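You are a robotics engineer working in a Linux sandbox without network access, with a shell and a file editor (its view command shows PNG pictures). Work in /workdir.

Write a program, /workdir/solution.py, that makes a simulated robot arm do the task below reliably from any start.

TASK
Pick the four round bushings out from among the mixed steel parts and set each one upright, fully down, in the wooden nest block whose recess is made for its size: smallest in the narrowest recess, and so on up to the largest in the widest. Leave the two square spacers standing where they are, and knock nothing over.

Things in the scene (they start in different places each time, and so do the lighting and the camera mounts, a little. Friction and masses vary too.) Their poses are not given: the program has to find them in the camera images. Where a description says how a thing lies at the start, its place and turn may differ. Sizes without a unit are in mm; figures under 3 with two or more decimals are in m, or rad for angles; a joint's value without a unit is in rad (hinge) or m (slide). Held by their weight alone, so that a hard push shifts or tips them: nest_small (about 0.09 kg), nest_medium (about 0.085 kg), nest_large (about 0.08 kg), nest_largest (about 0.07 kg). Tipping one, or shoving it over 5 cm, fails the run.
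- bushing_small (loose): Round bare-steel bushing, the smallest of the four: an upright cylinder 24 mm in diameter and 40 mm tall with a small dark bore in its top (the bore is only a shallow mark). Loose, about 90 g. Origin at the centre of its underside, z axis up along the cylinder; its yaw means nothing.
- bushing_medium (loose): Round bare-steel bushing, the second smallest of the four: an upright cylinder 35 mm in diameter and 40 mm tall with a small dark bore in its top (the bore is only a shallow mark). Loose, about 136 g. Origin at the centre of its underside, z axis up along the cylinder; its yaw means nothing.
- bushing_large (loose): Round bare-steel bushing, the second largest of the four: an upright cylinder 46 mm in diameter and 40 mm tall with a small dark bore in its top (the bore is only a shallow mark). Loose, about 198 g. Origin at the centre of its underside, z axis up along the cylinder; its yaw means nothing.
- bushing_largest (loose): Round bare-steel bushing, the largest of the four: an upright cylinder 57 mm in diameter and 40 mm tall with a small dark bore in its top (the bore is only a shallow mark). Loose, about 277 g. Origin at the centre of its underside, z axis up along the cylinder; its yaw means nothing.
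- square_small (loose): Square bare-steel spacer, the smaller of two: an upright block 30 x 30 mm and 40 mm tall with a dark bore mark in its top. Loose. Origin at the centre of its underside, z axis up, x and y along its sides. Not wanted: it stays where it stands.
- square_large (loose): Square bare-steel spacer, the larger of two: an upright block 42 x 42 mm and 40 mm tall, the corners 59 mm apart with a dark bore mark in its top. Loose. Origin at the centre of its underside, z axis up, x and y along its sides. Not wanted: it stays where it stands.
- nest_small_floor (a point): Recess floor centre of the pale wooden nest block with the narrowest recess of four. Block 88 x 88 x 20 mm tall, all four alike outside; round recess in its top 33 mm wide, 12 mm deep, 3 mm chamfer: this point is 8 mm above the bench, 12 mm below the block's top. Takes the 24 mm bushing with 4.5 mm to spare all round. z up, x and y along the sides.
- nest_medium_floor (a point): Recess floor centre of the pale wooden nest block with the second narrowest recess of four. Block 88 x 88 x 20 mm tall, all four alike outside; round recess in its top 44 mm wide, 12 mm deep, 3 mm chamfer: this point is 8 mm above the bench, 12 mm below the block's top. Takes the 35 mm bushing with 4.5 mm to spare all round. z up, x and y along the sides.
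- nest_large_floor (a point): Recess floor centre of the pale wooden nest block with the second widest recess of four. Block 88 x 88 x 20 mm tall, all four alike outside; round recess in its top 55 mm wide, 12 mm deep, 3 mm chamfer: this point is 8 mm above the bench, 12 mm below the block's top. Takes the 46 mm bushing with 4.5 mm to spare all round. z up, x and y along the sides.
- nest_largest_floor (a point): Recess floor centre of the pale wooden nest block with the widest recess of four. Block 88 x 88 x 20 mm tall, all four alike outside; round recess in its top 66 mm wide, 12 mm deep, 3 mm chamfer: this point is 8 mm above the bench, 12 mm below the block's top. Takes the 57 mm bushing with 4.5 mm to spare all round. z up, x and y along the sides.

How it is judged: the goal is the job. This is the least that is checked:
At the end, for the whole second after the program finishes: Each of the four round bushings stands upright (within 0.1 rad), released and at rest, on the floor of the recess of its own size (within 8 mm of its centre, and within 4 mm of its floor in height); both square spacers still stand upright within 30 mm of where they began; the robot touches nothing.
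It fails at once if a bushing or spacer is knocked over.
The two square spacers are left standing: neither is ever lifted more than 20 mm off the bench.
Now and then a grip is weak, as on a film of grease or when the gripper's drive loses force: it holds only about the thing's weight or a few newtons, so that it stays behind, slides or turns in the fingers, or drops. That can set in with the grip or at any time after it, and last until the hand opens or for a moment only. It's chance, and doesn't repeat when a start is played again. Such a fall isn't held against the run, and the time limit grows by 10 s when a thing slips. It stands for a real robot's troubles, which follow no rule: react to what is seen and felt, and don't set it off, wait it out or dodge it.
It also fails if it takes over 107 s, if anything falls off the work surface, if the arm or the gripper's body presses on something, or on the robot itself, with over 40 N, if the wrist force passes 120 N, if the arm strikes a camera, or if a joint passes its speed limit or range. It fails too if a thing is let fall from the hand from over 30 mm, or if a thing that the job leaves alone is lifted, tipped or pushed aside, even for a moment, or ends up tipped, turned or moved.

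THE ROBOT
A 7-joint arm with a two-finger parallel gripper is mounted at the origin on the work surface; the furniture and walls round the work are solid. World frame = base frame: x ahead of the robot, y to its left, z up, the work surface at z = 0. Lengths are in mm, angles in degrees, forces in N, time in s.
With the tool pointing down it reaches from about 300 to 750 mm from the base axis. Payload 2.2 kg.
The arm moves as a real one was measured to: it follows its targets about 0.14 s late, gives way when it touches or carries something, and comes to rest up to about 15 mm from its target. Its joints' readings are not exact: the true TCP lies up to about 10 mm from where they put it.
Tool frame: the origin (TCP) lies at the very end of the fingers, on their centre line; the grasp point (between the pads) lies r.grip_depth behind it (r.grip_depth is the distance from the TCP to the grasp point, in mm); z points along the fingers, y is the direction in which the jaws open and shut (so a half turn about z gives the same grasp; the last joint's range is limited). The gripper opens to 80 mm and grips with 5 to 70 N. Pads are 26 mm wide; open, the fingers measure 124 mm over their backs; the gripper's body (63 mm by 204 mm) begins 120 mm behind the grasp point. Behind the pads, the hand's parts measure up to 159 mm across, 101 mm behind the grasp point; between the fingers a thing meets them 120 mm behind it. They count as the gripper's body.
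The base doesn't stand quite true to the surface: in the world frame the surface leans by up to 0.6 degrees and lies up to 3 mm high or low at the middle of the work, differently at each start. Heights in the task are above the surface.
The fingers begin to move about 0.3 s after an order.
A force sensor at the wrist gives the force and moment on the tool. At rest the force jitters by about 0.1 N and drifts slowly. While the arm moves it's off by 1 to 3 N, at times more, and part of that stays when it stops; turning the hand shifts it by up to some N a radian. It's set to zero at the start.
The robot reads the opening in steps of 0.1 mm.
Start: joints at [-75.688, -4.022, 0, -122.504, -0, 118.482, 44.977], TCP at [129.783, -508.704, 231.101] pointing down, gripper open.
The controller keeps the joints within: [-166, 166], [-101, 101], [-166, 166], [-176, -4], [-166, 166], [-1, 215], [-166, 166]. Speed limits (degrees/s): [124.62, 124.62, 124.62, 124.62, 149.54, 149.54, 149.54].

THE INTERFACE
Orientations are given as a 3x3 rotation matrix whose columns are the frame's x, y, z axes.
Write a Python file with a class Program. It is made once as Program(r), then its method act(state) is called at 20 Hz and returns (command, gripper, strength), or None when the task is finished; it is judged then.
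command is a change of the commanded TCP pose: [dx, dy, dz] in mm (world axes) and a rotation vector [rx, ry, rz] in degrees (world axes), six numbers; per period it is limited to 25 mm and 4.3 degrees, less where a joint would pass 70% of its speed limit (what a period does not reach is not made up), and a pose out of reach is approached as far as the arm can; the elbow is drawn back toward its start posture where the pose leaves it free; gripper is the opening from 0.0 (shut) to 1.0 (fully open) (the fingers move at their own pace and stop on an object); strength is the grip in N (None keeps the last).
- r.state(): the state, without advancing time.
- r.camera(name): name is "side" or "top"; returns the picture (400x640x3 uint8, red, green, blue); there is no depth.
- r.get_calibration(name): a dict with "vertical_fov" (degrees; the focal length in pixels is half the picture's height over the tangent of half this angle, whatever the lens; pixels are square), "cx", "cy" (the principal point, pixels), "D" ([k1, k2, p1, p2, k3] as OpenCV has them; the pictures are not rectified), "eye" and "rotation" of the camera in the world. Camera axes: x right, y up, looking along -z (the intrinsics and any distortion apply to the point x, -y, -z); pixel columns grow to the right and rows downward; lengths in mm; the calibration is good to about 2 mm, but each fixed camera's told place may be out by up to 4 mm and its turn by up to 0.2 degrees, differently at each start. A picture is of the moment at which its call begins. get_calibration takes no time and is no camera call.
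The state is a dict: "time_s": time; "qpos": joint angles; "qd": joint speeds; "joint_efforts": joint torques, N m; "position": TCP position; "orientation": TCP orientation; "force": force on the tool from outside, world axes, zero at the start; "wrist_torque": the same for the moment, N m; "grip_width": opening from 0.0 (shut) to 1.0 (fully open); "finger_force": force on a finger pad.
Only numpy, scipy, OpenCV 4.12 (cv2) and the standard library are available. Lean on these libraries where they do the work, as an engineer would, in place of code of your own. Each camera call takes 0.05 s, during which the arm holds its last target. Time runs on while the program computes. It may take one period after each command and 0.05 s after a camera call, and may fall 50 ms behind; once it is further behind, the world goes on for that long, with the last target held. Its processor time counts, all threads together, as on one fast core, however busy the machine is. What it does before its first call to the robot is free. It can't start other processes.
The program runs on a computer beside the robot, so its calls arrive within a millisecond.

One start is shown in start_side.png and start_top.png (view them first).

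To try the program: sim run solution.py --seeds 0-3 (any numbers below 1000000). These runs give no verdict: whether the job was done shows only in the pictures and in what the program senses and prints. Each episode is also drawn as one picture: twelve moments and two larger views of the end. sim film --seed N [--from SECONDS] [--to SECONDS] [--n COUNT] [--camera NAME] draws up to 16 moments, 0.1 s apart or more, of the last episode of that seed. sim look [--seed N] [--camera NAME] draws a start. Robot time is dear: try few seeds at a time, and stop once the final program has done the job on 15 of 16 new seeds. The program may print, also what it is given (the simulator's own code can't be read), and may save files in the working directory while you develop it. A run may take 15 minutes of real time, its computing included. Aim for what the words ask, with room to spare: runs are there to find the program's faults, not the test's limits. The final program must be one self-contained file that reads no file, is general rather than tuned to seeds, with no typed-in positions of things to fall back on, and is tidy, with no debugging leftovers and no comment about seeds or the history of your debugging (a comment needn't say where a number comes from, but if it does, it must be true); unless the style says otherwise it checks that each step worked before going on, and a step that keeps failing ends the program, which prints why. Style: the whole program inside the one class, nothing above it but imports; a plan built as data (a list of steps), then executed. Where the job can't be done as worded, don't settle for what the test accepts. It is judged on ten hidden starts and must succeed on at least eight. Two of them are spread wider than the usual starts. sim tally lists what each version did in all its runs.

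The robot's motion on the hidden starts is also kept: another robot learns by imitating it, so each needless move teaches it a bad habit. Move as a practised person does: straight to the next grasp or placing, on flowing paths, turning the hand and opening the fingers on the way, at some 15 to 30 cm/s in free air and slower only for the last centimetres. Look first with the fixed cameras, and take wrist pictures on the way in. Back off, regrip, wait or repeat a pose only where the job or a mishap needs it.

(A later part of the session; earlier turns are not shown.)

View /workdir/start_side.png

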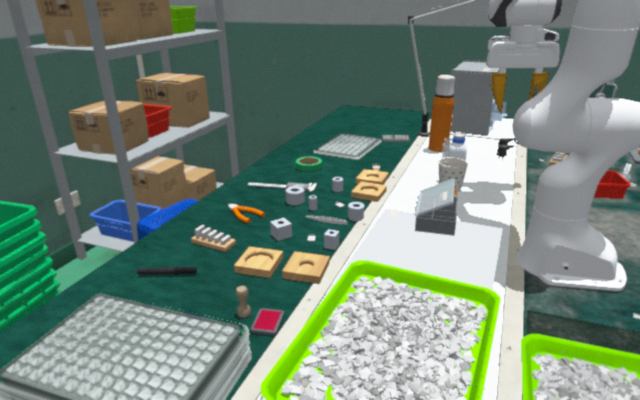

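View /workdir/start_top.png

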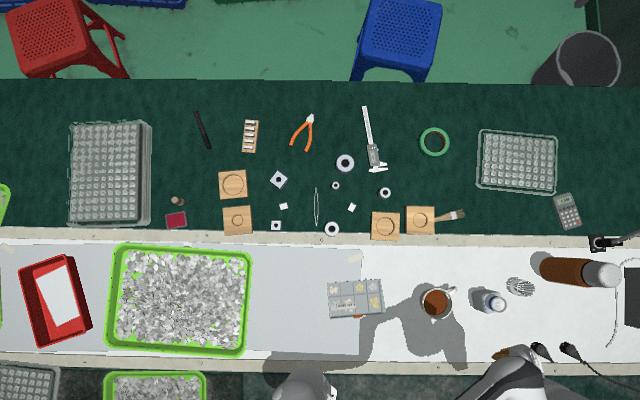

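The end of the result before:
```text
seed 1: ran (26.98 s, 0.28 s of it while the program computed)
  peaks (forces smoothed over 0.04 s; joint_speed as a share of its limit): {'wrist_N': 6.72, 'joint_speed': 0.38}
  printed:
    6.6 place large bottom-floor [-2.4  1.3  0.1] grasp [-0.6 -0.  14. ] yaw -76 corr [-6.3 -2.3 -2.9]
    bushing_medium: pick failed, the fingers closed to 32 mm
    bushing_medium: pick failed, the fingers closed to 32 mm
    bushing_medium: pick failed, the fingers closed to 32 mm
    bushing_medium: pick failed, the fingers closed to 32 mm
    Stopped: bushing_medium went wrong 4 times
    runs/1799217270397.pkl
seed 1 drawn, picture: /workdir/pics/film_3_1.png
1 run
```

```bash
cd /workdir; cat > lg.py <<'E'
import pickle,sys,glob,numpy as np
np.set_printoptions(precision=1,suppress=True,linewidth=200,formatter={'float':lambda v:'%6.1f'%v})
f=sys.argv[1]; f=sorted(glob.glob('runs/*.pkl'))[int(f)] if len(f)<4 else f
d=pickle.load(open(f,'rb'));a,b=map(float,sys.argv[2:4]);k=int(sys.argv[4]) if len(sys.argv)>4 else 1
for l in d['log'][::k]:
    s=l['st']
    if a<=s['time_s']<=b: print('%5.2f'%s['time_s'],l['ph'][:13].ljust(13),l['true'],'e',l['err'],'tr',l['trim'][:3],'F',s['force'],'w %.1f/%d ff %.1f'%(s['grip_width']*80,l['op'],s['finger_force']))
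E
python3 lg.py -1 0 9.5
```

View /workdir/pics/film_3_1.png

```text
 0.19 pick large    [ 129.8 -508.6  231.3] e [   0.3    0.3   -0.0] tr [   0.1    0.1   -0.0] F [   0.0   -0.0   -0.1] w 80.0/68 ff 0.0
 0.24 pick large    [ 129.8 -508.6  231.3] e [   0.5    0.5   -0.0] tr [   0.2    0.2   -0.0] F [   0.0    0.0   -0.0] w 80.0/68 ff 0.0
 0.29 pick large    [ 129.8 -508.6  231.3] e [   0.7    0.7    0.0] tr [   0.3    0.4   -0.0] F [  -0.2   -0.2    0.0] w 80.0/68 ff 0.0
 0.34 pick large    [ 130.2 -508.4  231.2] e [   0.5    0.7    0.1] tr [   0.4    0.5    0.0] F [  -0.5   -0.3    0.5] w 80.0/68 ff 0.0
 0.39 pick large    [ 131.3 -507.7  230.7] e [   0.6    1.3    0.5] tr [   0.6    0.8    0.1] F [  -1.1   -0.5    0.6] w 80.0/68 ff 0.0
 0.44 pick large    [ 133.6 -506.2  229.8] e [   1.3    2.9    1.4] tr [   0.8    1.4    0.4] F [  -1.3   -0.8    0.1] w 80.0/68 ff 0.0
 0.49 pick large    [ 137.4 -503.5  228.5] e [   2.0    5.1    2.7] tr [   1.2    2.4    0.9] F [  -1.5   -0.7    0.7] w 80.0/68 ff 0.0
 0.54 pick large    [ 143.2 -499.0  227.2] e [   2.4    7.1    3.9] tr [   1.7    3.8    1.7] F [  -1.3   -0.3    0.5] w 77.9/68 ff 0.0
 0.59 pick large    [ 151.1 -492.5  226.1] e [   2.3    8.7    4.8] tr [   2.2    5.4    2.7] F [  -1.2   -0.9   -0.4] w 73.9/68 ff 0.0
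 0.64 pick large    [ 161.0 -483.9  225.5] e [   1.5    9.7    5.0] tr [   2.5    7.0    3.7] F [  -1.2   -1.5   -1.5] w 70.2/68 ff 0.0
 0.69 pick large    [ 172.5 -473.6  225.5] e [  -0.3    9.4    4.5] tr [   2.4    8.6    4.6] F [  -0.3   -0.5   -1.7] w 68.7/68 ff 0.0
 0.74 pick large    [ 184.6 -461.9  226.1] e [  -2.9    7.8    3.2] tr [   1.8   10.2    5.2] F [   0.1    0.1   -1.9] w 68.3/68 ff 0.0
 0.79 pick large    [ 196.6 -449.2  227.1] e [  -5.2    5.3    1.4] tr [   0.8   11.2    5.5] F [   0.5   -0.4   -0.2] w 68.0/68 ff 0.0
 0.84 pick large    [ 207.6 -436.0  228.0] e [  -6.6    2.2   -0.6] tr [  -0.5   11.6    5.4] F [   0.3    0.1    0.4] w 68.0/68 ff 0.0
 0.89 pick large    [ 217.4 -423.0  228.6] e [  -6.7   -0.8   -2.3] tr [  -1.9   11.5    4.9] F [   0.7   -0.0    0.4] w 68.0/68 ff 0.0
 0.94 pick large    [ 226.0 -410.8  228.5] e [  -5.7   -2.9   -3.7] tr [  -3.0   10.9    4.2] F [   0.2    1.1    0.3] w 68.0/68 ff 0.0
 0.99 pick large    [ 233.7 -399.6  227.5] e [  -3.8   -4.0   -4.3] tr [  -3.8   10.1    3.3] F [   0.6    0.2    0.9] w 68.0/68 ff 0.0
 1.04 pick large    [ 240.9 -389.3  225.5] e [  -1.5   -4.2   -4.2] tr [  -4.1    9.3    2.5] F [  -0.5    0.2    1.9] w 68.0/68 ff 0.0
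 1.09 pick large    [ 248.2 -379.8  222.7] e [   0.8   -3.8   -3.6] tr [  -3.9    8.5    1.8] F [  -1.5    0.9    0.6] w 68.0/68 ff 0.0
 1.14 pick large    [ 256.0 -370.6  219.1] e [   2.5   -3.0   -2.5] tr [  -3.4    7.9    1.3] F [  -1.6    0.3   -0.8] w 68.0/68 ff 0.0
 1.19 pick large    [ 264.4 -361.5  215.1] e [   3.5   -2.1   -1.2] tr [  -2.7    7.5    1.0] F [  -0.9    0.1   -0.4] w 68.0/68 ff 0.0
 1.24 pick large    [ 273.5 -352.4  210.8] e [   3.9   -1.4   -0.0] tr [  -1.9    7.2    1.0] F [  -0.7    0.1   -0.2] w 68.0/68 ff 0.0
 1.29 pick large    [ 282.7 -343.5  206.7] e [   3.5   -1.1    0.8] tr [  -1.2    7.0    1.2] F [  -0.0    0.0    0.9] w 68.0/68 ff 0.0
 1.34 pick large    [ 291.4 -334.7  203.2] e [   2.7   -1.5    1.0] tr [  -0.7    6.7    1.4] F [   1.0    0.5    0.4] w 68.0/68 ff 0.0
 1.39 pick large    [ 299.3 -326.5  200.3] e [   1.8   -2.3    0.7] tr [  -0.3    6.2    1.5] F [   1.5    1.2   -0.6] w 68.0/68 ff 0.0
 1.44 pick large    [ 306.0 -319.3  197.9] e [   1.1   -3.2   -0.0] tr [  -0.1    5.6    1.5] F [   2.5    1.4   -1.0] w 68.0/68 ff 0.0
 1.49 pick large    [ 311.5 -313.4  196.0] e [   0.7   -3.8   -0.9] tr [   0.1    4.8    1.3] F [   0.7    1.1    0.0] w 68.0/68 ff 0.0
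 1.59 pick large    [ 318.4 -305.7  194.0] e [   1.8   -3.1   -2.9] tr [   0.8    3.6    0.1] F [  -0.1    1.6   -0.8] w 68.0/68 ff 0.0
 1.64 pick large    [ 321.3 -302.6  193.5] e [   3.5   -1.5   -2.7] tr [   1.5    3.3   -0.4] F [  -1.4    0.6   -0.4] w 68.0/68 ff 0.0
 1.69 pick large    [ 325.5 -298.7  193.1] e [   5.9    1.3   -2.5] tr [   2.6    3.5   -0.9] F [  -1.8   -1.7    0.3] w 68.0/68 ff 0.0
 1.79 pick large    [ 336.9 -282.9  186.9] e [  11.5    2.2    3.1] tr [   5.8    4.4    0.3] F [  -1.4    0.4    0.8] w 68.0/68 ff 0.0
 1.84 pick large    [ 345.4 -273.8  185.4] e [  12.6    3.1    3.9] tr [   7.4    5.0    1.1] F [  -0.3    0.2    1.6] w 68.0/68 ff 0.0
 1.89 pick large    [ 354.3 -264.2  184.5] e [  13.5    3.6    3.9] tr [   9.0    5.8    1.9] F [  -1.8   -0.7    0.5] w 68.0/68 ff 0.0
 1.94 pick large    [ 365.4 -253.6  184.8] e [  12.3    3.3    2.7] tr [  10.6    6.4    2.4] F [   0.4    0.8   -1.1] w 68.0/68 ff 0.0
 2.04 pick large    [ 391.8 -230.1  186.7] e [   5.3   -0.0   -2.1] tr [  12.8    6.4    1.6] F [   0.4    1.1    0.9] w 68.0/68 ff 0.0
 2.09 pick large    [ 404.0 -218.3  187.1] e [   2.7   -1.9   -4.4] tr [  13.3    6.1    0.7] F [   1.4    1.1    0.4] w 68.0/68 ff 0.0
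 2.14 pick large    [ 415.2 -207.5  186.5] e [   1.0   -2.8   -6.3] tr [  13.5    5.5   -0.5] F [   0.2    2.1    0.7] w 68.0/68 ff 0.0
 2.24 pick large    [ 436.1 -186.9  181.5] e [  -1.3   -3.9   -7.3] tr [  13.0    3.9   -3.5] F [   2.7    2.0    0.0] w 68.0/68 ff 0.0
 2.29 pick large    [ 444.9 -177.3  176.7] e [  -0.7   -3.8   -6.3] tr [  12.9    3.2   -4.7] F [   1.5    1.4    1.5] w 68.0/68 ff 0.0
 2.34 pick large    [ 452.5 -169.5  170.9] e [   0.6   -2.1   -5.3] tr [  13.0    2.7   -5.8] F [  -0.4    0.7    1.4] w 68.0/68 ff 0.0
 2.39 pick large    [ 460.4 -162.2  164.0] e [   1.3    0.0   -3.9] tr [  13.3    2.7   -6.6] F [   0.2    0.2    1.7] w 68.0/68 ff 0.0
 2.49 pick large    [ 476.8 -146.0  148.0] e [   1.3    1.1   -0.5] tr [  13.8    3.2   -6.8] F [   1.1    1.2   -0.1] w 68.0/68 ff 0.0
 2.54 pick large    [ 483.9 -137.8  139.9] e [   1.0    0.0    0.5] tr [  14.0    3.2   -6.6] F [  -0.1    1.2    0.2] w 68.0/68 ff 0.0
 2.59 pick large    [ 490.7 -131.0  131.9] e [   0.3   -0.5    0.4] tr [  14.0    3.1   -6.6] F [   0.3    1.3    0.6] w 68.0/68 ff 0.0
 2.69 pick large    [ 503.4 -118.7  114.1] e [  -2.2   -2.2    0.0] tr [  13.2    2.2   -6.5] F [   0.9    0.1    0.7] w 68.0/68 ff 0.0
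 2.74 pick large    [ 507.7 -113.3  105.2] e [  -3.0   -4.0   -0.8] tr [  12.6    1.4   -6.7] F [   0.2    0.8    1.9] w 68.0/68 ff 0.0
 2.79 pick large    [ 511.1 -110.1   95.9] e [  -4.2   -4.9   -1.7] tr [  11.7    0.4   -7.0] F [   0.7    1.1    2.1] w 68.0/68 ff 0.0
 2.84 pick large    [ 513.3 -108.7   85.8] e [  -4.8   -4.7   -1.8] tr [  10.8   -0.5   -7.4] F [   0.7    0.8    0.2] w 68.0/68 ff 0.0
 2.89 pick large    [ 514.4 -108.6   75.4] e [  -4.8   -3.8   -1.2] tr [   9.8   -1.3   -7.6] F [   0.1    1.4    0.2] w 68.0/68 ff 0.0
 2.94 pick large    [ 514.7 -109.4   65.2] e [  -5.0   -2.8    0.2] tr [   8.8   -1.8   -7.6] F [  -0.3   -0.0    0.3] w 68.0/68 ff 0.0
 2.99 pick large    [ 514.5 -110.8   55.8] e [  -4.8   -1.5    2.3] tr [   7.8   -2.1   -7.1] F [  -0.5   -0.1   -1.1] w 68.0/68 ff 0.0
 3.04 pick large    [ 513.8 -112.0   47.8] e [  -4.1   -0.2    4.2] tr [   7.0   -2.2   -6.3] F [  -0.0   -0.9   -1.7] w 68.0/68 ff 0.0
 3.09 pick large    [ 513.0 -112.9   41.8] e [  -3.3    0.7    7.1] tr [   6.4   -2.0   -4.9] F [  -0.3   -0.3   -2.3] w 68.0/68 ff 0.0
 3.14 pick large    [ 512.5 -113.5   38.0] e [  -2.8    1.3    9.9] tr [   5.8   -1.8   -3.3] F [  -0.1   -0.3   -1.1] w 68.0/68 ff 0.0
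 3.19 pick large    [ 512.5 -113.8   36.1] e [  -2.7    1.6    9.9] tr [   5.3   -1.5   -1.7] F [   0.1   -0.4   -1.3] w 68.0/68 ff 0.0
 3.24 pick large    [ 512.9 -113.8   35.6] e [  -3.2    1.6    7.5] tr [   4.6   -1.2   -0.2] F [   0.0   -0.1   -0.7] w 68.0/68 ff 0.0
 3.29 pick large    [ 513.8 -113.5   35.4] e [  -4.0    1.2    3.7] tr [   3.8   -0.9    0.6] F [   0.4    0.2   -0.2] w 68.0/68 ff 0.0
 3.34 pick large    [ 514.5 -112.8   34.9] e [  -4.8    0.6   -0.1] tr [   2.9   -0.8    0.5] F [  -0.1   -0.0    0.1] w 68.0/0 ff 0.0
 3.39 pick large    [ 514.7 -112.1   33.9] e [  -5.0   -0.1   -3.0] tr [   1.9   -0.8   -0.0] F [   0.5   -0.1    0.6] w 68.0/0 ff 0.0
 3.44 pick large    [ 514.3 -111.6   32.1] e [  -4.6   -0.6   -4.8] tr [   0.9   -0.9   -1.0] F [   0.6    0.1    1.5] w 68.0/0 ff 0.0
 3.49 pick large    [ 513.2 -111.3   29.4] e [  -3.5   -1.0   -5.4] tr [   0.2   -1.1   -2.1] F [   0.2    0.1   -0.0] w 68.0/0 ff 0.0
 3.54 pick large    [ 511.8 -111.1   26.0] e [  -2.0   -1.1   -4.9] tr [  -0.2   -1.4   -3.1] F [  -0.8    0.3   -0.3] w 68.0/0 ff 0.0
 3.59 pick large    [ 510.2 -111.1   22.4] e [  -0.4   -1.2   -3.1] tr [  -0.3   -1.6   -3.7] F [  -0.2    0.4   -0.8] w 68.0/0 ff 0.0
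 3.64 pick large    [ 508.9 -111.2   19.1] e [   0.9   -1.0   -0.7] tr [  -0.1   -1.8   -3.8] F [   0.2    0.1   -1.2] w 68.0/0 ff 0.0
 3.69 pick large    [ 508.0 -111.6   16.5] e [   1.7   -0.7    1.6] tr [   0.3   -1.9   -3.5] F [  -0.7    0.1   -1.0] w 65.8/0 ff 0.0
 3.74 pick large    [ 507.6 -112.1   14.7] e [   2.1   -0.1    3.4] tr [   0.7   -2.0   -2.8] F [   0.5    0.2   -0.5] w 61.9/0 ff 0.0
 3.79 pick large    [ 507.3 -112.7   13.9] e [   2.4    0.4    4.2] tr [   1.2   -1.9   -2.0] F [   0.2    0.3   -0.6] w 57.3/0 ff 0.0
 3.84 pick large    [ 507.2 -113.1   13.7] e [   2.5    0.9    4.4] tr [   1.7   -1.7   -1.1] F [  -0.0    0.2   -0.1] w 52.3/0 ff 0.0
 3.89 pick large    [ 507.8 -113.2   13.9] e [   1.9    1.0    4.2] tr [   2.1   -1.5   -0.2] F [   0.4    0.3   -0.3] w 47.4/0 ff 0.5
 3.94 place large   [ 508.5 -113.1   14.1] e [   1.2    0.9    4.0] tr [   2.3   -1.3    0.6] F [   1.0   -0.0   -2.2] w 43.0/0 ff 35.4
 3.99 place large   [ 508.6 -112.9   14.1] e [   1.1    0.6    4.1] tr [   2.5   -1.2    1.4] F [  -0.5   -0.4   -0.1] w 43.0/0 ff 35.0
 4.04 place large   [ 508.7 -113.0   14.1] e [   1.0    0.7    4.1] tr [   2.7   -1.1    2.2] F [  -1.4    0.7    0.2] w 43.0/0 ff 35.0
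 4.09 place large   [ 509.1 -113.0   14.2] e [   0.7    0.7    4.7] tr [   2.9   -0.9    3.1] F [  -0.3    0.4   -2.4] w 43.0/0 ff 35.0
 4.14 place large   [ 509.8 -112.8   14.9] e [  -0.1    0.6    6.3] tr [   2.8   -0.8    4.4] F [   0.1    0.6   -2.6] w 43.0/0 ff 35.0
 4.19 place large   [ 510.6 -112.8   16.8] e [  -0.8    0.5    8.7] tr [   2.7   -0.7    6.0] F [  -0.4    0.4   -3.4] w 43.0/0 ff 35.0
 4.24 place large   [ 511.2 -113.4   20.5] e [  -1.5    0.3   11.5] tr [   2.4   -0.7    7.6] F [  -0.0    0.9   -3.7] w 43.0/0 ff 35.0
 4.29 place large   [ 511.8 -115.4   26.2] e [  -2.1   -0.4   13.1] tr [   2.0   -0.7    9.2] F [   0.4    1.4   -2.8] w 43.0/0 ff 35.0
 4.34 place large   [ 512.4 -119.1   33.3] e [  -2.7   -1.1   12.2] tr [   1.4   -1.0   10.8] F [   0.6    1.2   -2.0] w 43.0/0 ff 35.0
 4.39 place large   [ 512.9 -125.0   41.4] e [  -3.1   -2.0    9.5] tr [   0.8   -1.4   12.4] F [   0.2    1.6   -0.6] w 43.0/0 ff 35.0
 4.44 place large   [ 513.1 -133.2   49.5] e [  -3.2   -3.1    5.7] tr [   0.2   -2.0   13.5] F [   0.2    1.5   -0.9] w 43.0/0 ff 35.0
 4.49 place large   [ 512.8 -143.6   56.9] e [  -2.9   -4.4    1.1] tr [  -0.4   -2.8   13.7] F [   0.3    2.8   -0.2] w 43.0/0 ff 35.0
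 4.54 place large   [ 512.1 -156.2   63.1] e [  -2.1   -5.3   -3.5] tr [  -0.8   -3.9   13.0] F [   1.4    1.5    0.6] w 43.0/0 ff 35.0
 4.64 place large   [ 509.3 -185.1   69.4] e [   0.9   -3.4   -9.4] tr [  -0.5   -5.3    9.8] F [   1.8   -1.0   -0.7] w 43.0/0 ff 35.0
 4.69 place large   [ 506.7 -198.8   70.4] e [   3.5   -1.5  -10.8] tr [   0.3   -5.6    8.2] F [   0.9   -1.9   -1.6] w 43.0/0 ff 35.0
 4.74 place large   [ 504.4 -211.0   70.0] e [   6.0    0.6  -11.5] tr [   1.5   -5.5    6.6] F [   0.3   -0.3   -0.6] w 43.0/0 ff 35.0
 4.84 place large   [ 501.9 -230.9   64.7] e [   8.8    3.4   -9.8] tr [   4.7   -4.1    3.4] F [  -0.3   -1.1   -1.2] w 43.0/0 ff 35.0
 4.89 place large   [ 502.0 -237.4   60.6] e [   8.8    3.9   -8.1] tr [   6.3   -3.3    1.8] F [  -0.5   -1.5   -1.7] w 43.0/0 ff 35.0
 4.94 place large   [ 502.9 -241.6   55.8] e [   7.9    3.6   -6.2] tr [   7.8   -2.6    0.6] F [  -0.7   -1.4   -1.2] w 43.0/0 ff 35.0
 4.99 place large   [ 504.7 -243.6   50.7] e [   6.2    2.2   -4.1] tr [   9.1   -2.2   -0.2] F [  -0.7   -1.3   -1.3] w 43.0/0 ff 35.0
 5.04 place large   [ 506.9 -244.1   45.8] e [   4.0    0.9   -0.7] tr [   9.9   -2.0   -0.4] F [  -0.3    0.1   -2.3] w 43.0/0 ff 35.0
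 5.09 place large   [ 509.0 -244.2   41.7] e [   1.9    1.0    3.4] tr [  10.2   -1.8    0.3] F [   0.1    0.3   -2.5] w 43.0/0 ff 35.0
 5.14 place large   [ 510.7 -244.4   38.8] e [   0.1    1.2    6.3] tr [  10.3   -1.6    1.6] F [   0.7   -0.2   -2.6] w 43.0/0 ff 35.0
 5.19 place large   [ 512.2 -244.6   37.4] e [  -1.3    1.4    7.8] tr [  10.0   -1.3    3.1] F [   0.4   -0.1   -2.4] w 43.0/0 ff 35.0
 5.24 place large   [ 513.3 -244.8   37.2] e [  -2.5    1.6    7.9] tr [   9.5   -1.0    4.7] F [   0.5    0.4   -2.9] w 43.0/0 ff 35.0
 5.29 place large   [ 514.1 -244.9   37.7] e [  -3.2    1.0    6.4] tr [   8.8   -0.8    6.0] F [   0.1   -0.2   -1.9] w 43.0/0 ff 35.0
 5.34 place large   [ 514.6 -245.0   37.9] e [  -3.7   -0.2    3.5] tr [   8.1   -0.8    6.7] F [   0.2   -0.0   -1.8] w 43.0/0 ff 35.0
 5.39 place large   [ 514.8 -245.1   38.0] e [  -4.0   -1.0    0.6] tr [   7.3   -1.0    6.8] F [  -0.3    0.3   -2.2] w 43.0/0 ff 35.0
 5.44 place large   [ 515.0 -245.5   38.1] e [  -4.1   -0.9   -1.0] tr [   6.5   -1.2    6.6] F [   0.1    0.3   -2.0] w 43.0/0 ff 35.0
 5.49 place large   [ 515.0 -246.2   38.2] e [  -4.2   -0.2   -1.4] tr [   5.7   -1.2    6.3] F [   0.2    0.3   -2.0] w 43.0/0 ff 35.0
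 5.54 place large   [ 515.0 -247.2   38.2] e [  -4.2    0.8   -1.5] tr [   4.8   -1.1    6.0] F [   0.5    0.2   -1.5] w 43.0/0 ff 35.0
 5.59 place large   [ 514.9 -248.1   38.1] e [  -4.1    1.7   -1.4] tr [   4.0   -0.7    5.7] F [   0.2    0.2   -1.9] w 43.0/0 ff 35.0
 5.64 place large   [ 514.6 -248.8   37.8] e [  -3.8    2.4   -1.1] tr [   3.3   -0.2    5.5] F [   0.3    0.0   -1.9] w 43.0/0 ff 35.0
 5.69 place large   [ 514.2 -249.1   37.2] e [  -3.3    2.7   -0.5] tr [   2.6    0.3    5.4] F [  -0.1   -0.2   -2.0] w 43.0/0 ff 35.0
 5.74 place large   [ 513.7 -249.0   36.5] e [  -2.8    2.6    0.3] tr [   2.0    0.8    5.5] F [  -0.2    0.2   -1.8] w 43.0/0 ff 35.0
 5.79 place large   [ 513.2 -248.5   35.7] e [  -2.4    2.1    1.1] tr [   1.6    1.2    5.7] F [  -0.1    0.0   -2.1] w 43.0/0 ff 35.0
 5.84 place large   [ 512.9 -247.8   34.9] e [  -2.0    1.4    1.8] tr [   1.2    1.5    6.1] F [   0.1    0.1   -2.0] w 43.0/0 ff 35.0
 5.89 place large   [ 512.7 -247.1   34.4] e [  -1.8    0.7    2.4] tr [   0.8    1.6    6.5] F [  -0.2    0.2   -2.3] w 43.0/0 ff 35.0
 5.94 place large   [ 512.6 -246.5   34.0] e [  -1.7    0.1    2.7] tr [   0.5    1.7    7.1] F [  -0.2    0.4   -2.1] w 43.0/0 ff 35.0
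 5.99 place large   [ 512.6 -246.1   33.8] e [  -1.7   -0.3    2.8] tr [   0.1    1.6    7.6] F [  -0.4    0.1   -1.9] w 43.0/0 ff 35.0
 6.04 place large   [ 512.6 -246.0   33.5] e [  -1.8   -0.4    2.2] tr [  -0.2    1.5    8.1] F [   0.1    0.1   -1.7] w 43.0/0 ff 35.0
 6.09 place large   [ 512.5 -246.2   33.2] e [  -1.6   -0.4    0.7] tr [  -0.6    1.4    8.2] F [   0.2    0.4   -1.6] w 43.0/0 ff 35.0
 6.14 place large   [ 512.1 -246.4   32.6] e [  -1.3   -0.2   -0.9] tr [  -0.8    1.4    8.1] F [   0.2    0.4   -1.7] w 43.0/0 ff 35.0
 6.19 place large   [ 511.5 -246.6   31.9] e [  -0.7    0.0   -2.2] tr [  -0.9    1.4    7.6] F [   0.1    0.5   -1.8] w 43.0/0 ff 35.0
 6.24 place large   [ 510.8 -246.7   30.9] e [   0.1    0.2   -3.0] tr [  -0.9    1.4    7.0] F [  -0.0    0.4   -1.5] w 43.0/0 ff 35.0
 6.29 place large   [ 509.9 -246.7   29.8] e [   1.0    0.2   -3.5] tr [  -0.7    1.5    6.3] F [   0.2    0.0   -1.9] w 43.0/0 ff 35.0
 6.34 place large   [ 509.1 -246.5   28.7] e [   1.8   -0.0   -3.8] tr [  -0.4    1.5    5.6] F [  -0.5    0.2   -2.1] w 43.0/0 ff 35.0
 6.39 place large   [ 508.5 -246.2   27.5] e [   2.4   -0.3   -3.7] tr [   0.1    1.4    4.8] F [  -0.4    0.4   -1.7] w 43.0/0 ff 35.0
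 6.44 place large   [ 508.2 -245.9   26.2] e [   2.7   -0.6   -3.4] tr [   0.6    1.3    4.1] F [   0.0    0.4   -1.8] w 43.0/0 ff 35.0
 6.49 place large   [ 508.2 -245.7   24.8] e [   2.6   -0.9   -2.9] tr [   1.2    1.1    3.5] F [   0.3   -0.2   -2.0] w 43.0/0 ff 35.0
 6.54 place large   [ 508.4 -245.4   23.3] e [   2.5   -1.1   -2.3] tr [   1.7    0.9    3.1] F [   0.0    0.5   -1.8] w 43.0/0 ff 35.0
 6.59 place large   [ 508.5 -245.2   21.8] e [   0.0    0.0    0.0] tr [   1.7    0.9    3.1] F [  -2.4    2.1   12.6] w 43.0/60 ff 35.0
 6.64 place large   [ 508.9 -245.3   21.9] e [  -0.4    0.1   -0.1] tr [   1.7    0.9    3.1] F [  -0.1    0.1    2.5] w 43.0/60 ff 35.0
 6.69 place large   [ 508.9 -245.3   21.9] e [  -0.4    0.1   -0.1] tr [   1.7    0.9    3.1] F [  -0.6    0.4    2.9] w 43.0/60 ff 35.0
 6.74 place large   [ 508.9 -245.3   21.9] e [  -0.4    0.1   -0.1] tr [   1.7    0.9    3.1] F [  -0.5    0.4    3.0] w 43.0/60 ff 35.0
 6.79 place large   [ 508.9 -245.3   21.9] e [  -0.4    0.2   -0.1] tr [   1.7    0.9    3.1] F [  -0.5    0.5    3.1] w 43.0/60 ff 35.0
 6.84 place large   [ 508.9 -245.3   21.9] e [  -0.4    0.2   -0.1] tr [   1.7    0.9    3.1] F [  -0.7    0.5    3.4] w 43.0/60 ff 35.0
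 6.89 place large   [ 508.9 -245.3   21.9] e [  -0.4    0.2   -0.1] tr [   1.7    0.9    3.1] F [  -0.7    0.4    3.5] w 43.0/60 ff 35.0
 6.94 place large   [ 509.0 -245.3   21.9] e [  -0.5    0.2   -0.1] tr [   1.7    0.9    3.1] F [   0.3    0.5    0.2] w 45.3/60 ff 1.6
 6.99 place large   [ 509.2 -245.3   21.9] e [  -0.7    0.1   -0.1] tr [   1.7    0.9    3.1] F [   0.4    0.3    0.5] w 49.1/60 ff 0.2
 7.04 pick medium   [ 509.4 -245.2   22.0] e [  -0.9    0.0   -0.2] tr [   1.5    0.9    3.1] F [   0.5    0.3    0.6] w 53.7/60 ff 0.2
 7.09 pick medium   [ 509.6 -245.2   22.0] e [  -1.1   -0.0   -0.2] tr [   1.2    0.9    3.0] F [   0.4    0.2    0.6] w 57.7/60 ff 0.2
 7.14 pick medium   [ 509.6 -245.1   22.0] e [  -1.2   -0.1   -0.2] tr [   1.0    0.9    3.0] F [   0.3    0.2    0.7] w 59.1/60 ff 0.2
 7.19 pick medium   [ 509.7 -245.0   22.0] e [  -1.2   -0.1    0.5] tr [   0.8    0.8    3.1] F [   0.0    0.3    0.2] w 59.7/60 ff 0.2
 7.24 pick medium   [ 509.9 -245.2   22.5] e [  -1.4    0.0    2.3] tr [   0.5    0.9    3.5] F [  -0.1    0.0   -0.9] w 59.9/60 ff 0.0
 7.29 pick medium   [ 510.2 -245.6   24.1] e [  -1.7    0.4    5.1] tr [   0.1    0.9    4.5] F [  -0.0   -0.5   -1.1] w 59.9/60 ff 0.0
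 7.34 pick medium   [ 510.2 -245.9   27.4] e [  -1.7    0.7    8.5] tr [  -0.2    1.1    6.1] F [  -0.9   -0.2   -1.3] w 59.9/60 ff 0.0
 7.39 pick medium   [ 510.4 -245.8   32.8] e [  -1.6    1.0   11.3] tr [  -0.5    1.3    7.7] F [  -0.9   -0.9   -1.6] w 60.1/60 ff 0.0
 7.44 pick medium   [ 511.3 -245.2   40.3] e [  -1.1    1.9   11.7] tr [  -0.7    1.6    9.3] F [  -0.7   -0.0   -0.2] w 60.1/60 ff 0.0
 7.49 pick medium   [ 513.4 -243.5   49.3] e [  -0.3    3.2    9.3] tr [  -0.8    2.3   10.9] F [  -0.4   -1.4    0.4] w 60.1/60 ff 0.0
 7.54 pick medium   [ 516.8 -240.4   58.9] e [   0.5    4.6    5.3] tr [  -0.7    3.2   12.0] F [  -1.9   -1.4    0.6] w 60.1/57 ff 0.0
 7.59 pick medium   [ 521.7 -235.2   68.2] e [   1.5    5.6    0.5] tr [  -0.4    4.3   12.1] F [  -1.6   -1.7    0.3] w 60.1/57 ff 0.0
 7.64 pick medium   [ 528.3 -227.6   76.3] e [   2.5    6.1   -4.3] tr [   0.1    5.5   11.3] F [  -2.1   -1.7    1.7] w 60.1/57 ff 0.0
 7.69 pick medium   [ 536.5 -217.3   82.4] e [   3.3    5.4   -8.4] tr [   0.8    6.6    9.7] F [  -1.2   -2.5    2.0] w 60.1/57 ff 0.0
 7.74 pick medium   [ 545.4 -204.9   86.2] e [   3.9    3.1  -11.6] tr [   1.5    7.2    8.1] F [  -0.8   -1.9    3.3] w 60.1/57 ff 0.0
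 7.79 pick medium   [ 554.5 -191.0   88.2] e [   4.4   -0.6  -13.5] tr [   2.4    7.1    6.5] F [  -1.5   -1.2    2.8] w 60.1/57 ff 0.0
 7.84 pick medium   [ 563.6 -176.7   88.6] e [   4.9   -4.7  -13.8] tr [   3.4    6.2    4.9] F [  -1.4    1.9    1.9] w 60.1/57 ff 0.0
 7.89 pick medium   [ 572.8 -163.1   87.7] e [   5.3   -8.1  -13.0] tr [   4.5    4.6    3.3] F [  -0.5    1.5    0.1] w 58.3/57 ff 0.0
 7.94 pick medium   [ 582.2 -150.9   86.1] e [   5.5  -10.1  -11.3] tr [   5.6    3.0    1.7] F [   0.4    0.8    1.9] w 57.5/57 ff 0.0
 7.99 pick medium   [ 591.8 -140.4   84.0] e [   5.5  -10.4   -9.3] tr [   6.7    1.4    0.1] F [  -1.0    1.4    1.6] w 57.1/57 ff 0.0
 8.04 pick medium   [ 601.7 -131.4   81.7] e [   5.1   -9.2   -7.0] tr [   7.7   -0.2   -1.3] F [  -1.2    1.2   -0.8] w 57.0/57 ff 0.0
 8.09 pick medium   [ 611.9 -123.5   79.4] e [   4.6   -6.9   -4.6] tr [   8.6   -1.6   -2.3] F [  -0.5    0.7   -0.1] w 57.0/57 ff 0.0
 8.19 pick medium   [ 632.6 -108.6   74.7] e [   3.0   -1.4    0.1] tr [   9.8   -2.2   -2.2] F [   0.5    1.4   -0.9] w 57.0/57 ff 0.0
 8.24 pick medium   [ 642.1 -101.5   72.8] e [   3.2    1.7    2.0] tr [  10.5   -1.8   -1.8] F [  -0.1    0.5   -1.1] w 57.0/57 ff 0.0
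 8.29 pick medium   [ 650.8  -94.3   71.4] e [   3.9    4.4    3.1] tr [  11.2   -1.0   -1.2] F [  -1.5   -0.3    0.4] w 57.0/57 ff 0.0
 8.39 pick medium   [ 669.3  -76.0   70.6] e [   3.1    4.8    2.5] tr [  12.5    1.0   -0.2] F [   0.7   -0.4    0.7] w 57.0/57 ff 0.0
 8.44 pick medium   [ 678.0  -66.0   70.5] e [   1.6    2.4    0.6] tr [  12.8    1.4   -0.1] F [   0.4    0.4    0.1] w 57.0/57 ff 0.0
 8.49 pick medium   [ 685.8  -56.4   69.7] e [  -0.3   -1.0   -1.8] tr [  12.8    1.2   -0.5] F [   1.1    0.9   -0.1] w 57.0/57 ff 0.0
 8.54 pick medium   [ 692.6  -47.7   67.6] e [  -2.1   -4.6   -3.6] tr [  12.3    0.3   -1.2] F [   0.7    1.9    0.5] w 57.0/57 ff 0.0
 8.59 pick medium   [ 697.8  -40.9   63.5] e [  -3.6   -7.5   -4.2] tr [  11.6   -1.2   -2.0] F [   1.0    2.6    0.9] w 57.0/57 ff 0.0
 8.64 pick medium   [ 700.1  -36.9   57.6] e [  -4.1   -9.7   -3.8] tr [  10.8   -2.8   -2.8] F [   0.6    2.2    0.8] w 57.0/57 ff 0.0
 8.69 pick medium   [ 700.5  -35.9   50.7] e [  -4.1  -10.1   -2.4] tr [  10.0   -4.4   -3.3] F [   0.6    1.6   -0.8] w 57.0/57 ff 0.0
 8.74 pick medium   [ 700.2  -37.5   44.0] e [  -3.7   -8.5    0.5] tr [   9.2   -6.0   -3.2] F [   0.5    0.7   -1.3] w 57.0/57 ff 0.0
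 8.79 pick medium   [ 699.5  -40.9   38.6] e [  -3.0   -5.1    4.8] tr [   8.6   -7.0   -2.2] F [   0.6    0.3   -1.5] w 57.0/57 ff 0.0
 8.84 pick medium   [ 698.9  -45.0   35.0] e [  -2.4   -1.0    8.3] tr [   8.2   -7.2   -0.6] F [   0.3   -0.8   -1.1] w 57.0/57 ff 0.0
 8.89 pick medium   [ 698.7  -48.6   33.7] e [  -2.2    2.6    9.7] tr [   7.7   -6.7    1.0] F [  -0.4   -1.0   -1.7] w 57.0/57 ff 0.0
 8.94 pick medium   [ 699.0  -51.0   34.0] e [  -2.5    5.0    9.4] tr [   7.2   -5.7    2.6] F [  -0.7   -0.6   -0.5] w 57.0/57 ff 0.0
 8.99 pick medium   [ 700.0  -51.7   34.6] e [  -3.5    5.7    8.2] tr [   6.5   -4.6    4.2] F [   0.0   -0.6    0.2] w 57.0/57 ff 0.0
 9.04 pick medium   [ 701.1  -51.4   34.9] e [  -4.6    5.4    5.1] tr [   5.6   -3.5    5.2] F [   0.1   -0.3   -0.5] w 57.0/57 ff 0.0
 9.09 pick medium   [ 701.9  -50.7   35.1] e [  -5.4    4.7    0.4] tr [   4.5   -2.5    5.3] F [   0.0   -0.2    0.1] w 57.0/57 ff 0.0
 9.14 pick medium   [ 702.6  -49.6   34.8] e [  -6.1    3.6   -3.4] tr [   3.3   -1.8    4.6] F [   0.2    0.1    1.1] w 57.0/0 ff 0.0
 9.19 pick medium   [ 702.8  -48.3   33.5] e [  -6.3    2.3   -5.9] tr [   2.0   -1.3    3.4] F [   0.7    0.0    1.4] w 57.0/0 ff 0.0
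 9.24 pick medium   [ 702.1  -47.1   31.0] e [  -5.6    1.1   -6.9] tr [   0.9   -1.1    2.1] F [   0.8    0.4    1.2] w 57.0/0 ff 0.0
 9.29 pick medium   [ 700.7  -46.0   27.4] e [  -4.2    0.0   -6.5] tr [   0.1   -1.1    0.7] F [   0.5    1.0    0.6] w 57.0/0 ff 0.0
 9.34 pick medium   [ 698.9  -45.3   23.3] e [  -2.5   -0.7   -4.9] tr [  -0.4   -1.3   -0.2] F [  -0.4   -0.0    0.2] w 57.0/0 ff 0.0
 9.39 pick medium   [ 697.2  -45.1   19.3] e [  -0.7   -1.0   -2.3] tr [  -0.6   -1.5   -0.7] F [  -0.6    0.3   -0.8] w 57.0/0 ff 0.0
 9.44 pick medium   [ 695.8  -45.2   15.8] e [   0.7   -0.8    0.5] tr [  -0.4   -1.6   -0.6] F [  -0.5    0.4   -0.0] w 57.0/0 ff 0.0
 9.49 pick medium   [ 694.9  -45.6   13.5] e [   1.6   -0.4    2.7] tr [  -0.1   -1.7   -0.0] F [  -0.4    0.5   -1.1] w 54.9/0 ff 0.0
```

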